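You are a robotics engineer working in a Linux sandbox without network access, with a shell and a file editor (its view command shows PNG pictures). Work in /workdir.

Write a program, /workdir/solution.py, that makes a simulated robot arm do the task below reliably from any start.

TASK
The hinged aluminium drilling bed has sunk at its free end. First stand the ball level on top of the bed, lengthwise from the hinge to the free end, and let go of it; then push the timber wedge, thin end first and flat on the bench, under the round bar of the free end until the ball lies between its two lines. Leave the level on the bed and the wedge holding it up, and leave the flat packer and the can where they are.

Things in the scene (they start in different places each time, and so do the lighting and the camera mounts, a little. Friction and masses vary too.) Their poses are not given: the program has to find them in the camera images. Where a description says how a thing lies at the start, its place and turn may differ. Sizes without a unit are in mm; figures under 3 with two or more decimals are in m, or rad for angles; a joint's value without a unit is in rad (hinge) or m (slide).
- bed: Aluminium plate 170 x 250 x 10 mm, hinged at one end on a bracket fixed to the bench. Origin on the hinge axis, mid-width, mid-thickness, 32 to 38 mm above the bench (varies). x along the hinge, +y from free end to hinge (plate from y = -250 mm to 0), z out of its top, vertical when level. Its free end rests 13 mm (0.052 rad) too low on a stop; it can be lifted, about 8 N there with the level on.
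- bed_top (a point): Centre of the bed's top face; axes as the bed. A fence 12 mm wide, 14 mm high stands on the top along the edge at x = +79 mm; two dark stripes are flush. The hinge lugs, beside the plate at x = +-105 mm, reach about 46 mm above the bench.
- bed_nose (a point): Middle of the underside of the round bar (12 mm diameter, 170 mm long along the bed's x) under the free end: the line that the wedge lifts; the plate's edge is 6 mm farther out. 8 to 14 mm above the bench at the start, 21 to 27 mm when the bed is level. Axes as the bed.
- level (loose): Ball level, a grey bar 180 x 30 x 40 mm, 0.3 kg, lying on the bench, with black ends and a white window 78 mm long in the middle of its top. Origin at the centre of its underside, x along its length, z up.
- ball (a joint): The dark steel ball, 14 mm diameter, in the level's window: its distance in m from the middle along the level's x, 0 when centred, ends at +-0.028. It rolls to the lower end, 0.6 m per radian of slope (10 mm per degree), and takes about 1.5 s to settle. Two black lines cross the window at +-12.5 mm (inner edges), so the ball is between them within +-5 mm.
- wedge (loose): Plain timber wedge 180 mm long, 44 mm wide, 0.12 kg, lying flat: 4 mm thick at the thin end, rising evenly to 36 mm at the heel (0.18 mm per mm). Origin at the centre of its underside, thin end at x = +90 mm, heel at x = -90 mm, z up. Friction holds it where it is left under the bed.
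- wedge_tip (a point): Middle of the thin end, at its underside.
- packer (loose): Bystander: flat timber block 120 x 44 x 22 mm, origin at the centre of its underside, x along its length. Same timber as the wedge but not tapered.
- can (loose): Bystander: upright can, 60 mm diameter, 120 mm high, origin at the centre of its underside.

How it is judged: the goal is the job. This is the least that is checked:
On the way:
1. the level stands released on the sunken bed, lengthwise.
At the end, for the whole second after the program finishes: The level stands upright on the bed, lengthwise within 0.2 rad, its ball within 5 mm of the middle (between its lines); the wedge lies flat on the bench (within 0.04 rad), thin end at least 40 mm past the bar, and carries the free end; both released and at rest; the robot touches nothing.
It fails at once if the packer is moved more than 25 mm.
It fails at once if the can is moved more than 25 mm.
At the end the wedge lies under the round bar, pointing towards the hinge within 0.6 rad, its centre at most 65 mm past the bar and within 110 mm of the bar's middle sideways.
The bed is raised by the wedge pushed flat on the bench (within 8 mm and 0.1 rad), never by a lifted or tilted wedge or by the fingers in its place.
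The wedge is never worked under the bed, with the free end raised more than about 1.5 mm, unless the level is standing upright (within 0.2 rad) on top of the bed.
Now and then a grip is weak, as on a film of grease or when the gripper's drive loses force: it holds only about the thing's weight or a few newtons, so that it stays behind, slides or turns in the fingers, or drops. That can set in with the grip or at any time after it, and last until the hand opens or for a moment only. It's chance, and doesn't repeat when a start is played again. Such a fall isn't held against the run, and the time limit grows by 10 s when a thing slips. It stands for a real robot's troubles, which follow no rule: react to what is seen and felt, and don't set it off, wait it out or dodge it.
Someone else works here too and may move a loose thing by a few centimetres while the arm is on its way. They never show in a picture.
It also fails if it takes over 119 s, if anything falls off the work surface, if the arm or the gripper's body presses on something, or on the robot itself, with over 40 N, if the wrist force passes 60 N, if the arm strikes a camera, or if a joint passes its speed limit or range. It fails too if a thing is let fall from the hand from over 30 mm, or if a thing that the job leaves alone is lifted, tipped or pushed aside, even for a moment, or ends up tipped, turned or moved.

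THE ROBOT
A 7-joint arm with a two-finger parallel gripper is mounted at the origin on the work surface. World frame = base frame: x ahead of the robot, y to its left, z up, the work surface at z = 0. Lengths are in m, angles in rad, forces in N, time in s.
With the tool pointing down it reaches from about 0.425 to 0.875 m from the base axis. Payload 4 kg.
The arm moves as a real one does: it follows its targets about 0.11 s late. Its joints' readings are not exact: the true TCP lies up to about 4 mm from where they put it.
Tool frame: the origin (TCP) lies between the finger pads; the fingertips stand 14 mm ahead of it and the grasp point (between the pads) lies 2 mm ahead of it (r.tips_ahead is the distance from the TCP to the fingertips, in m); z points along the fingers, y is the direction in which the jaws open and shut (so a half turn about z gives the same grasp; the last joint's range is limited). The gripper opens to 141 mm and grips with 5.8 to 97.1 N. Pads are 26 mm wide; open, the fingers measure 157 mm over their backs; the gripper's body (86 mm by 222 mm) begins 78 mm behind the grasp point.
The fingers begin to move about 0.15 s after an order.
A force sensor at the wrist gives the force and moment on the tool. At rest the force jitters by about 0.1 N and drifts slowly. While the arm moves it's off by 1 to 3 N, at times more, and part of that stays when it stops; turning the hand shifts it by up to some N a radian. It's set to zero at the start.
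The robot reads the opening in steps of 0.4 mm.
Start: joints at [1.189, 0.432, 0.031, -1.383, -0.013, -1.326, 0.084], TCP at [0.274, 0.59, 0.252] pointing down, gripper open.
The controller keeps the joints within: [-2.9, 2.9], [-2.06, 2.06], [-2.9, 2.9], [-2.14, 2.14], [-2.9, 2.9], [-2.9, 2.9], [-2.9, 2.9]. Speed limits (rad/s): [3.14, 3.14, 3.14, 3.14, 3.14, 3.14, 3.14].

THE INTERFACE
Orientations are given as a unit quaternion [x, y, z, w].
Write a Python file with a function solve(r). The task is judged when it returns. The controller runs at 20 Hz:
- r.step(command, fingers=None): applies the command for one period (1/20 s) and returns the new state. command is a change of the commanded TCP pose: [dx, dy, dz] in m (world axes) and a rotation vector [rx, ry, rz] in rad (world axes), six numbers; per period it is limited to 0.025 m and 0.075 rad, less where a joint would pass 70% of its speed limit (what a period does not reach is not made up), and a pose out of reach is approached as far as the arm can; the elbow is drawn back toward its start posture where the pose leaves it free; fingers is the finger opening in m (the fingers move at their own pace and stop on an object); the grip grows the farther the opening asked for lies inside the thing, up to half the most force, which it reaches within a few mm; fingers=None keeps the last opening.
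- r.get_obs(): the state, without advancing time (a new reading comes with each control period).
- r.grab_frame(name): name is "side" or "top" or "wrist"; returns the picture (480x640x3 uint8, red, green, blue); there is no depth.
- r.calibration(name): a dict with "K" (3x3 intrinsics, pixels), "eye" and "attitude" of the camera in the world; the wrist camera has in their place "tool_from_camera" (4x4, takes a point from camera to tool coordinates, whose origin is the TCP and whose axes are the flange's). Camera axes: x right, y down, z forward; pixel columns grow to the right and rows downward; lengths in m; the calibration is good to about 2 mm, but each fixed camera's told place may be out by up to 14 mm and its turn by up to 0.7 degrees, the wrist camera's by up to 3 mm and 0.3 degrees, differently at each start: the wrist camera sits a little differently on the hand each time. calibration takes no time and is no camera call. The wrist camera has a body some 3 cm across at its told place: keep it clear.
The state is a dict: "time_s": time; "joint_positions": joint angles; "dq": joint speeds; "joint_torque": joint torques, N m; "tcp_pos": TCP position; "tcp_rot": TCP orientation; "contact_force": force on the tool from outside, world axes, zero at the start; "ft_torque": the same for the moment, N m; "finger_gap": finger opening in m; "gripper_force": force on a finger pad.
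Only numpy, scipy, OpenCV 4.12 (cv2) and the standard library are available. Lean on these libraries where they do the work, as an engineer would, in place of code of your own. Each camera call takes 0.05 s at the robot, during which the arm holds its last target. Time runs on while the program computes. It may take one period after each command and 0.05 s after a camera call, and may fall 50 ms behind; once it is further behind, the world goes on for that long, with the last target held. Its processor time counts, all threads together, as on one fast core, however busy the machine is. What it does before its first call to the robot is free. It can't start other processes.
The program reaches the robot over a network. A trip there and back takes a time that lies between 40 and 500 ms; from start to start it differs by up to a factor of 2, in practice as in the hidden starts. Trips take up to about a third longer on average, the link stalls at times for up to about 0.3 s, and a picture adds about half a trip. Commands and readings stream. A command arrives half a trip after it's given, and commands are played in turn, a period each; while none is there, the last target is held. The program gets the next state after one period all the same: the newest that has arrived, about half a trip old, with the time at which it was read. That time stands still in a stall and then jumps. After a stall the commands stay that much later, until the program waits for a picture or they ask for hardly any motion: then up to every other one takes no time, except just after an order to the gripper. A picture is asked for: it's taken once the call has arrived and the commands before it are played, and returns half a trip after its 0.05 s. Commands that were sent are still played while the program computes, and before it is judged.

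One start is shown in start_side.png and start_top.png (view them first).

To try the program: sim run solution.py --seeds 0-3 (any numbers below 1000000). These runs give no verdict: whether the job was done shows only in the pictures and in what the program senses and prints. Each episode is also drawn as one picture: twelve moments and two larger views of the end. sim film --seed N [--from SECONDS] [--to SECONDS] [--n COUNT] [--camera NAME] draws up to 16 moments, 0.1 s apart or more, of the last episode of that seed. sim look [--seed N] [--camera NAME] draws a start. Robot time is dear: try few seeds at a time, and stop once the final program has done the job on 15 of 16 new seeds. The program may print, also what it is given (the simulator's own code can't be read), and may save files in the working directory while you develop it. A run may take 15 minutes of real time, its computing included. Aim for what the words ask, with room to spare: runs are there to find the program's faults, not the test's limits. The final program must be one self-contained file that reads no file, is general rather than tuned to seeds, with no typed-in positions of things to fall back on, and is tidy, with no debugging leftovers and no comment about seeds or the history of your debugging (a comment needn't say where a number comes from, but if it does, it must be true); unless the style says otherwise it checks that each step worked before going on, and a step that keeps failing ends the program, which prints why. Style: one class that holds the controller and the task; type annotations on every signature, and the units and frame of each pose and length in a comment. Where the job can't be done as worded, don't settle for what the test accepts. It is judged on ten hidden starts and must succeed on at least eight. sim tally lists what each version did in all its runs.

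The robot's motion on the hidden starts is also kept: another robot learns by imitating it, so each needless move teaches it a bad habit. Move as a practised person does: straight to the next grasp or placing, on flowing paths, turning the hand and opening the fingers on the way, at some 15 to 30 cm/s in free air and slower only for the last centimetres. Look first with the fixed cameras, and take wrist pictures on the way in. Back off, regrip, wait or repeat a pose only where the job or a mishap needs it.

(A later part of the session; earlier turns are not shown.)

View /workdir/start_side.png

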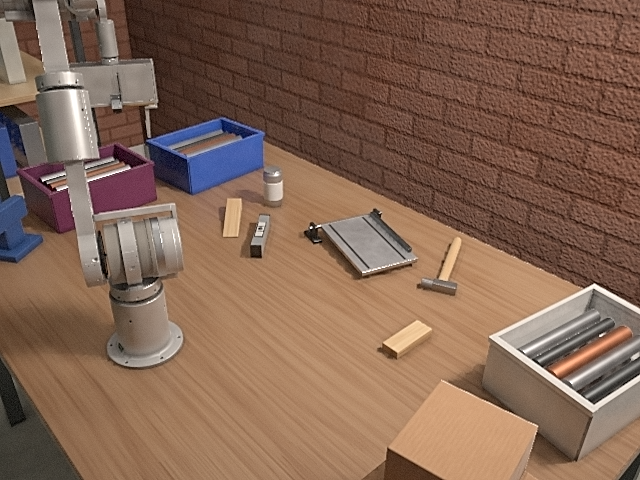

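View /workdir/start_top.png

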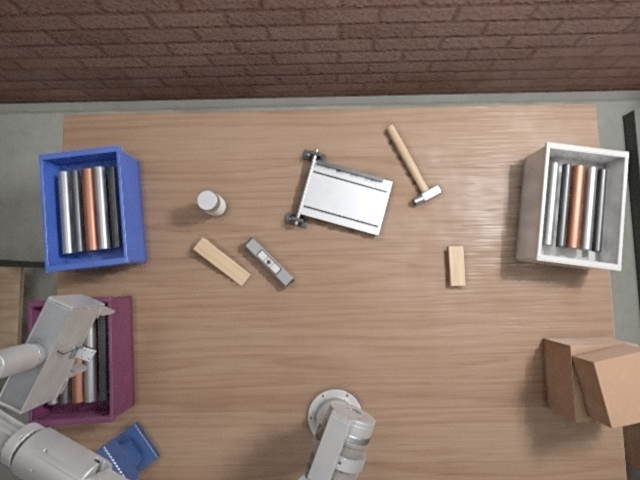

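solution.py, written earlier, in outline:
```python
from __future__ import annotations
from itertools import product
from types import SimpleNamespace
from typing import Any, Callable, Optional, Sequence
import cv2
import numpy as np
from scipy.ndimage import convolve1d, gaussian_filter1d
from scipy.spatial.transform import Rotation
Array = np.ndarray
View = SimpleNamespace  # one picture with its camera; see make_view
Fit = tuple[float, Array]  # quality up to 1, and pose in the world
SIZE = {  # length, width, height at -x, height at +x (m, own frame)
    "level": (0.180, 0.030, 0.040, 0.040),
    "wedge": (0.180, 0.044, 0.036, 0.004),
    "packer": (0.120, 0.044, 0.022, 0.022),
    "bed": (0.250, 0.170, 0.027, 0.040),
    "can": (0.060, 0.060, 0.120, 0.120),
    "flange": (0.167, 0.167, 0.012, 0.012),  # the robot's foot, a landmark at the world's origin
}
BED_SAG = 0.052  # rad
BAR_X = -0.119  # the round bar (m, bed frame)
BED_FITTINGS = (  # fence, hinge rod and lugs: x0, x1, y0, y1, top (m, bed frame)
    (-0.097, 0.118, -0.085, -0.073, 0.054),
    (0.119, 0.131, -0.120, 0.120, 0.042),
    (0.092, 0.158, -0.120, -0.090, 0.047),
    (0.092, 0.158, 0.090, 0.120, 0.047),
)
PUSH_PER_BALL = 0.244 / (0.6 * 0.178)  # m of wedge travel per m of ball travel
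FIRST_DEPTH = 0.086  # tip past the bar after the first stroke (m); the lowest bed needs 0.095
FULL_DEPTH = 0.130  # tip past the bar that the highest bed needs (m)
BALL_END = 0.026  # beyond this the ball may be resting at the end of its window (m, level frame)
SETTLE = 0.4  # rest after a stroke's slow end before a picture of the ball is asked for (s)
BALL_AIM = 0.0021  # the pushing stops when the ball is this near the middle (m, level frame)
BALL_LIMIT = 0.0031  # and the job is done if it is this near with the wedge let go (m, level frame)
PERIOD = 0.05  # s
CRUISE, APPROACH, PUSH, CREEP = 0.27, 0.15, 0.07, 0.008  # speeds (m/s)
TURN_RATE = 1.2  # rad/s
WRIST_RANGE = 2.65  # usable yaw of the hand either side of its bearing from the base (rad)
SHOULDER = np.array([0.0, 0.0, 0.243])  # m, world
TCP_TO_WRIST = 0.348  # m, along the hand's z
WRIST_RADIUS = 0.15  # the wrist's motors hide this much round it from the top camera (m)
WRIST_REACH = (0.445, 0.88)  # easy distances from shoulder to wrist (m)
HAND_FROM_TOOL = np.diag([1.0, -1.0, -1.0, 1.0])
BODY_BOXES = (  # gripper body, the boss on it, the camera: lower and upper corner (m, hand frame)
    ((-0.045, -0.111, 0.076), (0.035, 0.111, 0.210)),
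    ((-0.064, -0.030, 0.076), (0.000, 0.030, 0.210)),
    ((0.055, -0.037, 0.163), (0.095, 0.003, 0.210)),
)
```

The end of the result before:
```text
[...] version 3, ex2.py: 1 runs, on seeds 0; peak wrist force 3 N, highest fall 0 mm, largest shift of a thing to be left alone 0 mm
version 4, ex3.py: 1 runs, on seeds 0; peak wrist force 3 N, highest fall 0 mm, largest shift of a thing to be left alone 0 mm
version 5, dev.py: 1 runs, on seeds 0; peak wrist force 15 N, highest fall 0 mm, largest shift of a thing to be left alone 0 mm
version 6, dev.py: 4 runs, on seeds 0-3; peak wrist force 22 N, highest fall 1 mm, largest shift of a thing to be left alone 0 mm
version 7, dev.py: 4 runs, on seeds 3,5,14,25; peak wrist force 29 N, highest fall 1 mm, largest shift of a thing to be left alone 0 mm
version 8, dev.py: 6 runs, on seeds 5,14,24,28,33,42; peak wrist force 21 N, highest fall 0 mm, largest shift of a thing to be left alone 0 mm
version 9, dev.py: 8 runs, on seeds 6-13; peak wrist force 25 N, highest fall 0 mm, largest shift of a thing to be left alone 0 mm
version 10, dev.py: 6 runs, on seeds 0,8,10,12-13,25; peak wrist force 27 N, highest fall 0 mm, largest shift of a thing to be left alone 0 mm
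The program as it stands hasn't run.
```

```bash
cd /workdir && sed -n 742,762p solution.py; echo ......; sed -n 1000,1170p solution.py
```

```bash
cd /workdir && cat show.py; python3 show.py 10:6,7,10,4; ls pics | tail -20
```

```text
        if name != "wrist":
            eye = camera["eye"] + (self.top_error if name == "top" else 0)
            return make_view(image, camera["K"], pose_from_quat(eye, camera["attitude"]))
        hand = self.hand()
        astray = relative(self.sent, hand)
        if np.linalg.norm(astray[:3, 3]) > 0.008 or Rotation.from_matrix(astray[:3, :3]).magnitude() > 0.025:
            self.sent = hand  # what the controller could not reach is not made up
        pose = pose_of(self.wrist_error) @ hand @ HAND_FROM_TOOL @ camera["tool_from_camera"]
        view = make_view(image, camera["K"], pose)
        view.seen[BODY_ROW:] = 0
        inner = self.obs["finger_gap"] / 2
        finger = np.vstack([patch(-0.015, 0.015, inner - 0.002, inner + 0.010, -0.016, 1.0),
                            patch(-0.015, 0.015, inner - 0.002, inner + 0.018, 0.070, 1.0)])
        carriage = patch(-0.02, 0.022, inner, inner + 0.06, 0.07, 1.0)
        return without(view, [apply(hand, part * (1, side, 1)) for part in (finger, carriage) for side in (-1, 1)])

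    def survey(self) -> None:
        """Find everything with the fixed cameras."""
        top, side = self.picture("top"), self.picture("side")
        fits = {name: search_bench(top, name)[0] for name in ("bed", "level", "can")}
        fits["bed"] = orient_bed(top, fits["bed"][1])
......
        self.in_hand = pose_of((local[0, 3], 0, local[2, 3]), 0 if local[0, 0] > 0 else np.pi, pitch_of(local))
        self.held, self.weak = name, False

    def hand_for(self, thing: Array) -> Array:
        """The hand pose (world) that puts the load at a pose (world)."""
        return thing @ np.linalg.inv(self.in_hand)

    def level_spots(self) -> list[Array]:
        """The level's two possible poses on the bed (world), end for end."""
        return [self.on_bed(0.0, 0.005, yaw) for yaw in (0, np.pi)]

    def place_level(self) -> None:
        """Stand the level lengthwise on the bed and let go of it."""
        self.approach("level", self.level_spots())
        if not self.lengthwise_on_bed(self.poses["level"]):
            self.grasp("level", self.level_spots())
            hands = [self.hand_for(spot) for spot in self.level_spots()]
            way = int(np.argmin([effort(self.sent, hand) + strain(hand[None]) for hand in hands]))
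            onward = pose_of(0.008 * hands[way][:3, 0] * (1, 1, 0))  # brings the bed's end into view
            self.follow(self.route(pose_of((0, 0, HOVER["level"])) @ onward @ hands[way], rise=0.03))

            view = self.picture("wrist")
            early = self.sight_load(view)
            view = without(view, [apply(self.hand() @ self.in_hand, corners("level"))])
            quality, bed = search(view, "bed", [self.poses["bed"]], grid(0.033, 0.003), 0.003,
                                  (0.005, 0.01, 0.005, 0.03, 0), keep=2)[0]
            if quality < GOOD_FIT["bed"]:
                raise RuntimeError("the wrist camera does not show the bed")
            if not end_shows(view, "bed", bed):
                bed = bed @ pose_of((relative(bed, self.poses["bed"])[0, 3], 0, 0))
            self.shift_scene((bed - self.poses["bed"])[:3, 3] * (1, 1, 0))
            self.poses["bed"], self.doubt = bed, 0.0

            self.touch_down(onward @ self.hand_for(self.level_spots()[way]), early)
            self.let_go()
        self.level_placed = True

    def bring_wedge(self, start: Array) -> None:
        """Carry the held wedge to a pose on the bench (world) and set it down there."""
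        self.follow(self.route(pose_of((0, 0, HOVER["wedge"])) @ self.hand_for(start), rise=0.03))
        early = self.sight_load(self.picture("wrist"))
        self.touch_down(self.hand_for(start), early)

    def slide(self, distance: float) -> None:
        """Slide the held wedge along its length by distance (m), on the bench, and let all come to rest.

        The arm yields sideways under the push, so the target runs on by as much as the arm gives.
        """
        start, target = self.hand(), state_of(self.sent)
        along = np.sign(distance) * (start @ self.in_hand)[:3, 0] * (1, 1, 0)
        along /= np.linalg.norm(along)
        travels = np.arange(0, abs(distance), 0.001)
        hands = np.array([pose_of(travel * along) @ start for travel in travels])
        room = clearance(self.obstacles(), hands, [*BODY_BOXES, *finger_boxes(0.044, 0.044)])
        travel = travels[np.logical_and.accumulate(room >= min(0.006, room[0]))][-1]
        lead = (target[:3] - start[:3, 3]) @ along
        travel += max((self.give if distance > 0 else 0.004) - lead, 0)
        path = flow(np.array([target, target + np.r_[travel * along, 0, 0]]), PUSH, blend=8)
        height, trail, calm = target[2], [], 0
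        for tick in range(len(path) + round(4.0 / PERIOD)):
            force = self.obs["contact_force"] - self.free_force
            if np.linalg.norm(force) > 42:
                raise RuntimeError("the wedge has jammed")
            if self.obs["gripper_force"] < FIRM:
                raise RuntimeError("the grip on the wedge went weak")
            height += 7e-6 * (force[2] - np.clip(force[2], *PRESS))
            height = np.clip(height, target[2] - 0.003, target[2] + 0.003)
            state = path[min(tick, len(path) - 1)]
            self.send(hand_of(np.r_[state[:2], height, state[3:]]))
            trail = trail[-4:] + [self.obs]
            speed = (np.linalg.norm(trail[-1]["tcp_pos"] - trail[0]["tcp_pos"]) + 1e-4) / max(trail[-1]["time_s"] - trail[0]["time_s"], 1e-3)
            calm = calm + 1 if tick > len(path) + 4 and speed < 0.008 else 0
            if calm * PERIOD > SETTLE:
                break
        if distance > 0:
            self.give = float((self.sent[:3, 3] - self.obs["tcp_pos"]) @ along)

    def push_wedge(self) -> None:
        """Push the held wedge until the ball is centred, or can no longer be seen."""
        for _ in range(5):
            before, self.ball = self.ball, None
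            first = FIRST_DEPTH - self.wedge_depth(self.hand() @ self.in_hand)
            self.slide(first if before < -BALL_END and first > 0.01 else -0.97 * before * PUSH_PER_BALL)
            self.ball = self.read_level("top")
            if self.ball is None or abs(self.ball) < BALL_AIM:
                return
            short = FIRST_DEPTH - self.wedge_depth(self.hand() @ self.in_hand) > 0.01
            if not short and (self.ball < -BALL_END or abs(self.ball - before) < 0.15 * abs(before)):
                depth = FULL_DEPTH - 0.018 + self.ball * PUSH_PER_BALL  # as the ball tells it (m)
                self.in_hand = self.in_hand @ pose_of((depth - self.wedge_depth(self.hand() @ self.in_hand), 0, 0))
                raise RuntimeError("the wedge does not follow the fingers")
        raise RuntimeError("the ball does not come to the middle")

    def visit_ball(self) -> None:
        """Read the ball with the wrist camera, for when the top camera cannot."""
        above = [way @ pose_of((-0.046, 0, 0.11)) for way in turned(self.poses["level"], (0, np.pi))]
        self.leave_for(min(above, key=lambda hand: effort(self.sent, hand) + strain(hand[None])), self.opening)
        self.ball = self.read_level("wrist")
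        if self.ball is None:
            self.level_placed = False
            raise RuntimeError("the level is not standing lengthwise on the bed")

    def wedge_bed(self) -> None:
        """Drive the wedge under the bed until the ball is centred, and let go of it."""
        start, deepest = self.plan_lane()
        self.approach("wedge", [self.poses["wedge"] if self.wedge_in_place() else deepest])
        if self.ball is None:
            self.ball = self.read_level("top")
        if self.ball is None:
            self.visit_ball()
            return
        if not self.wedge_in_place():
            self.grasp("wedge", [deepest])
            self.bring_wedge(start)
            if self.hindrance(self.hand_for(deepest), self.obstacles()) > REGRIP:
                self.let_go()  # that hold was forced by where the wedge lay, and will not do for the push
        if self.held or abs(self.ball) > BALL_LIMIT:
            if not self.held:
                wedge = self.poses["wedge"]
                stroke = FULL_DEPTH - self.wedge_depth(wedge)
                if self.ball > -BALL_END:
                    stroke = min(stroke, -self.ball * PUSH_PER_BALL)
                self.grasp("wedge", [wedge @ pose_of((stroke, 0, 0))])
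            self.push_wedge()
            self.let_go()
            self.withdraw()
            self.ball = self.read_level("top")
            if self.ball is None:
                self.visit_ball()
        if abs(self.ball) > BALL_LIMIT:
            raise RuntimeError(f"the ball rests {1000 * self.ball:.0f} mm off the middle")
        self.done = True

    def withdraw(self) -> None:
        """Lift the open hand clear of what it has let go."""
        self.follow(flow(np.array([state_of(self.sent), state_of(self.sent @ pose_of((0, 0, 0.07)))]), 0.2))

    def free_hand(self) -> None:
        """After a mishap, set down what the hand still holds."""
        name = self.held
        if name is None:
            return
        load = self.hand() @ self.in_hand
        self.put_on_support(name, load)
        rest = self.poses.pop(name)
        if load[2, 3] - rest[2, 3] > 0.006 and not self.grip_lost():
            self.touch_down(self.hand_for(rest), min(load[2, 3] - rest[2, 3], 0.015))
        self.let_go()

    def run(self) -> None:
        """Do the job, trying each step again after a mishap, up to a limit."""
        failures: dict[str, int] = {}
        while not self.done:
            step = self.survey if not self.poses else self.wedge_bed if self.level_placed else self.place_level
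            try:
                self.free_hand()
                step()
            except RuntimeError as trouble:
                failures[step.__name__] = failures.get(step.__name__, 0) + 1
                print(f"{self.obs['time_s']:.1f} s, {step.__name__}: {trouble}")
                if failures[step.__name__] > 4 or self.obs["time_s"] > 100:
                    print(f"Giving up: {step.__name__} keeps failing, last because {trouble}.")
                    return
        print(f"Done after {self.obs['time_s']:.1f} s: the ball lies between its lines.")


def solve(r: Any) -> None:
    """Entry point; r is the robot's interface."""
    BedLeveller(r).run()
```

```text
import pickle,sys
from solution import *
def view_of(p):
    v=make_view(p['im'],np.eye(3),np.eye(4));v.projection=p['proj'];v.eye=p['eye'];v.focal=p['focal'];v.seen=p['seen'].astype('f');return v
def draw(im,v,name,pose,col):
    for q in edge_pixels(v,model_in_view(v,name,pose,0.006),pose)[0]:
        if np.abs(q).max()<2000: cv2.circle(im,tuple(q.round().astype(int)),1 if v.eye[2]<.6 else 0,col,-1)
if __name__=='__main__':
  out=[]
  for s in sys.argv[1:]:
    s,_,idx=s.partition(':')
    L=pickle.load(open(f'data/seed{s}.pkl','rb'))
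    for k,p in enumerate(L['pics']):
        if (str(k) not in idx.split(',')) if idx else p['n']!='wrist': continue
        v=view_of(p);im=p['im'][...,::-1].copy();im[~p['seen']]//=2
        for n,x in (p['before'] or L['pics'][2]['before']).items(): draw(im,v,n,x,(255,0,0))
        for n,x in p['fits']: draw(im,v,n,x,(0,0,255))
        for n,q,x in p.get('q',[]):
            if n in('bed','can'): draw(im,v,n,x,(0,200,0))
        if k<2:
            for q in project(v,L['clutter']): cv2.circle(im,tuple(q.round().astype(int)),1,(0,255,255),-1)
        cv2.putText(im,f'{s}:{k}',(5,470),0,0.7,(0,255,0),2);out.append(im)
  w=2 if len(out)<=6 else 3
  while len(out)%w: out.append(out[0]*0)
  cv2.imwrite('m.png',np.vstack([np.hstack(out[i:i+w]) for i in range(0,len(out),w)]))
look_34.png
look_35.png
look_36.png
look_37.png
look_38.png
look_39.png
look_4.png
look_40.png
look_41.png
look_42.png
look_43.png
look_44.png
look_45.png
look_46.png
look_5.png
look_6.png
look_7.png
look_8.png
look_9.png
part_0_14.png
```

View /workdir/m.png

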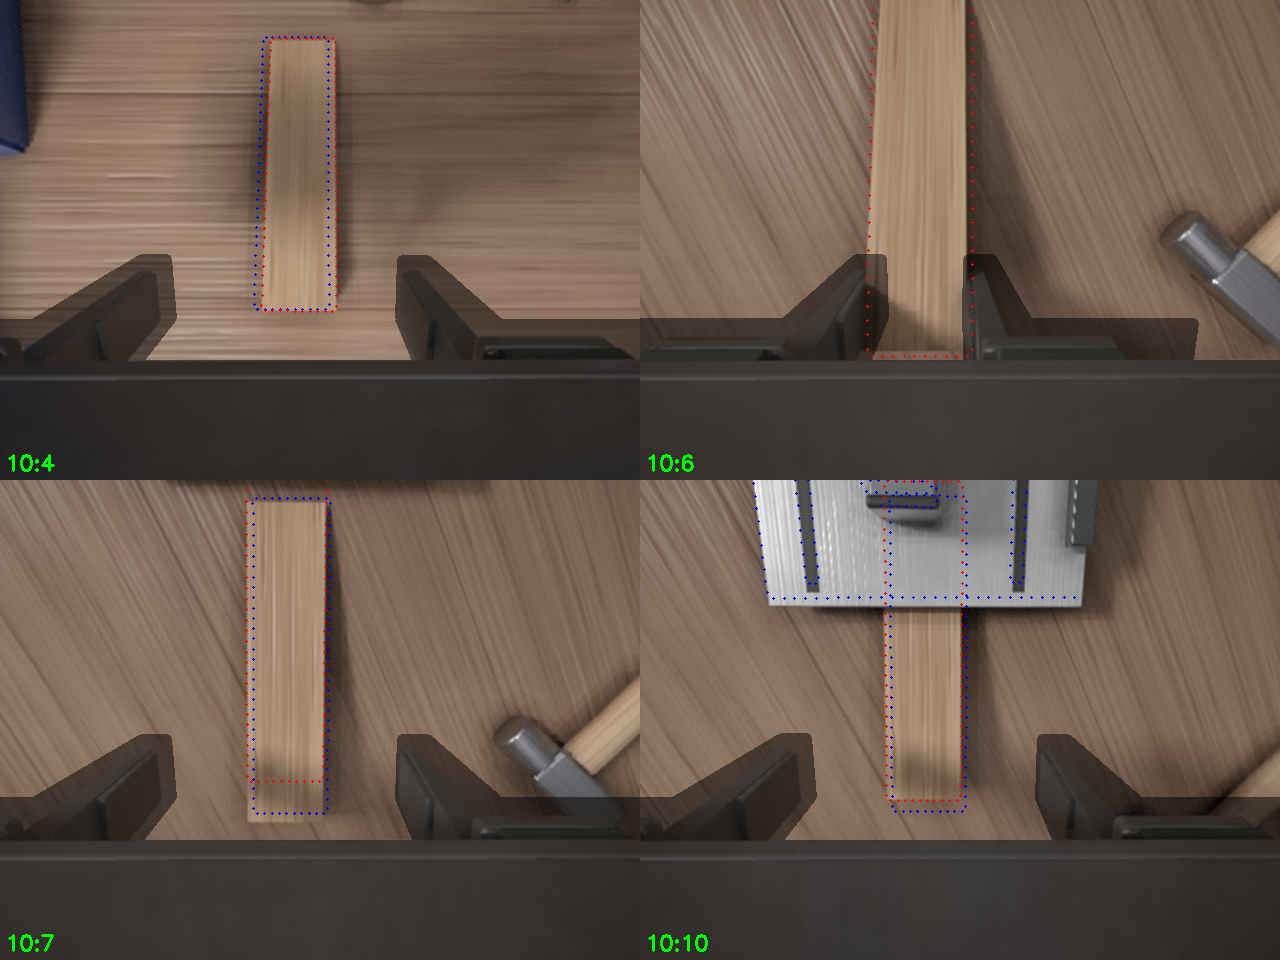

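```bash
cd /workdir && cat > t12.py <<'E'
import pickle
from solution import *
from show import view_of
L=pickle.load(open('data/seed10.pkl','rb'));p=L['pics'][7]
v=view_of(p);v=without(v,[apply(p['before']['bed'],top_outline('bed'))]);w=p['before']['wedge']
for dx in np.arange(-0.012,0.03,0.002):
    q=w@pose_of((dx,0.0025,0));m=model_in_view(v,'wedge',q,0.005);ends=m[np.abs(m[:,4])>0.9]
    tip=ends[ends[:,0]>0];heel=ends[ends[:,0]<0]
    f=refine(v,'wedge',q,FLAT,0.006)
    print(round(dx*1000),*[round(float(match(v,x,q,np.zeros((1,3)),1)[0]),2) for x in (m,tip,heel)],round(share_in_view(v,m,q),2),round(f[0],2),np.round(relative(w,f[1])[:2,3]*1000,1))
print([(round(q,2),np.round(relative(w,x)[:2,3]*1000,1)) for q,x in search(v,'wedge',turned(w,np.linspace(-0.32,0.32,9)),grid(0.055,0.005),0.005,FLAT,keep=5)])
im=p['im'][...,::-1]
cv2.imwrite('m.png',cv2.resize(np.hstack([im[:380,200:380],np.uint8(np.clip(128+v.channels[:380,200:380,2:]*1500,0,255)).repeat(3,2),np.uint8(v.seen[:380,200:380,None]*255).repeat(3,2)]),None,fx=2,fy=2))
E
python3 t12.py
```

View /workdir/m.png

```text
-12 0.39 -0.05 -0.03 1.0 0.54 [-5.9  3. ]
-10 0.41 -0.05 -0.0 1.0 0.55 [-5.9  3.1]
-8 0.44 -0.03 0.15 1.0 0.58 [-1.8  2.9]
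-6 0.51 -0.03 0.6 1.0 0.57 [-1.8  2.9]
-4 0.49 0.07 0.17 1.0 0.58 [-1.8  2.9]
-2 0.55 0.72 -0.05 1.0 0.58 [-1.8  2.9]
0 0.5 0.22 -0.05 1.0 0.58 [-1.8  2.9]
2 0.47 -0.04 -0.07 1.0 0.57 [-1.8  2.9]
4 0.51 0.37 -0.07 1.0 0.52 [6.  2.8]
6 0.51 0.37 -0.04 1.0 0.55 [12.1  2.8]
8 0.5 0.24 -0.04 1.0 0.53 [14.3  2.6]
10 0.46 0.0 -0.06 0.89 0.53 [14.4  2.6]
12 0.46 0.0 -0.1 0.87 0.56 [17.   2.8]
14 0.48 0.0 -0.05 0.86 0.56 [17.   2.6]
16 0.47 0.0 -0.04 0.86 0.55 [20.3  2.8]
18 0.48 0.0 -0.04 0.84 0.56 [20.3  2.7]
20 0.46 0.0 -0.01 0.84 0.57 [23.1  2.5]
22 0.47 0.0 0.0 0.82 0.55 [24.5  2.7]
24 0.46 0.0 0.0 0.82 0.55 [24.6  2.7]
26 0.46 0.0 0.02 0.81 0.57 [28.5  2.6]
28 0.46 0.0 0.05 0.8 0.57 [29.   2.6]
[(0.57, array([22.4,  2.5])), (0.57, array([37.4,  2.4])), (0.54, array([-1.8,  2.2])), (0.42, array([-14. ,   3.2])), (0.34, array([-30.7,   2.2]))]
```

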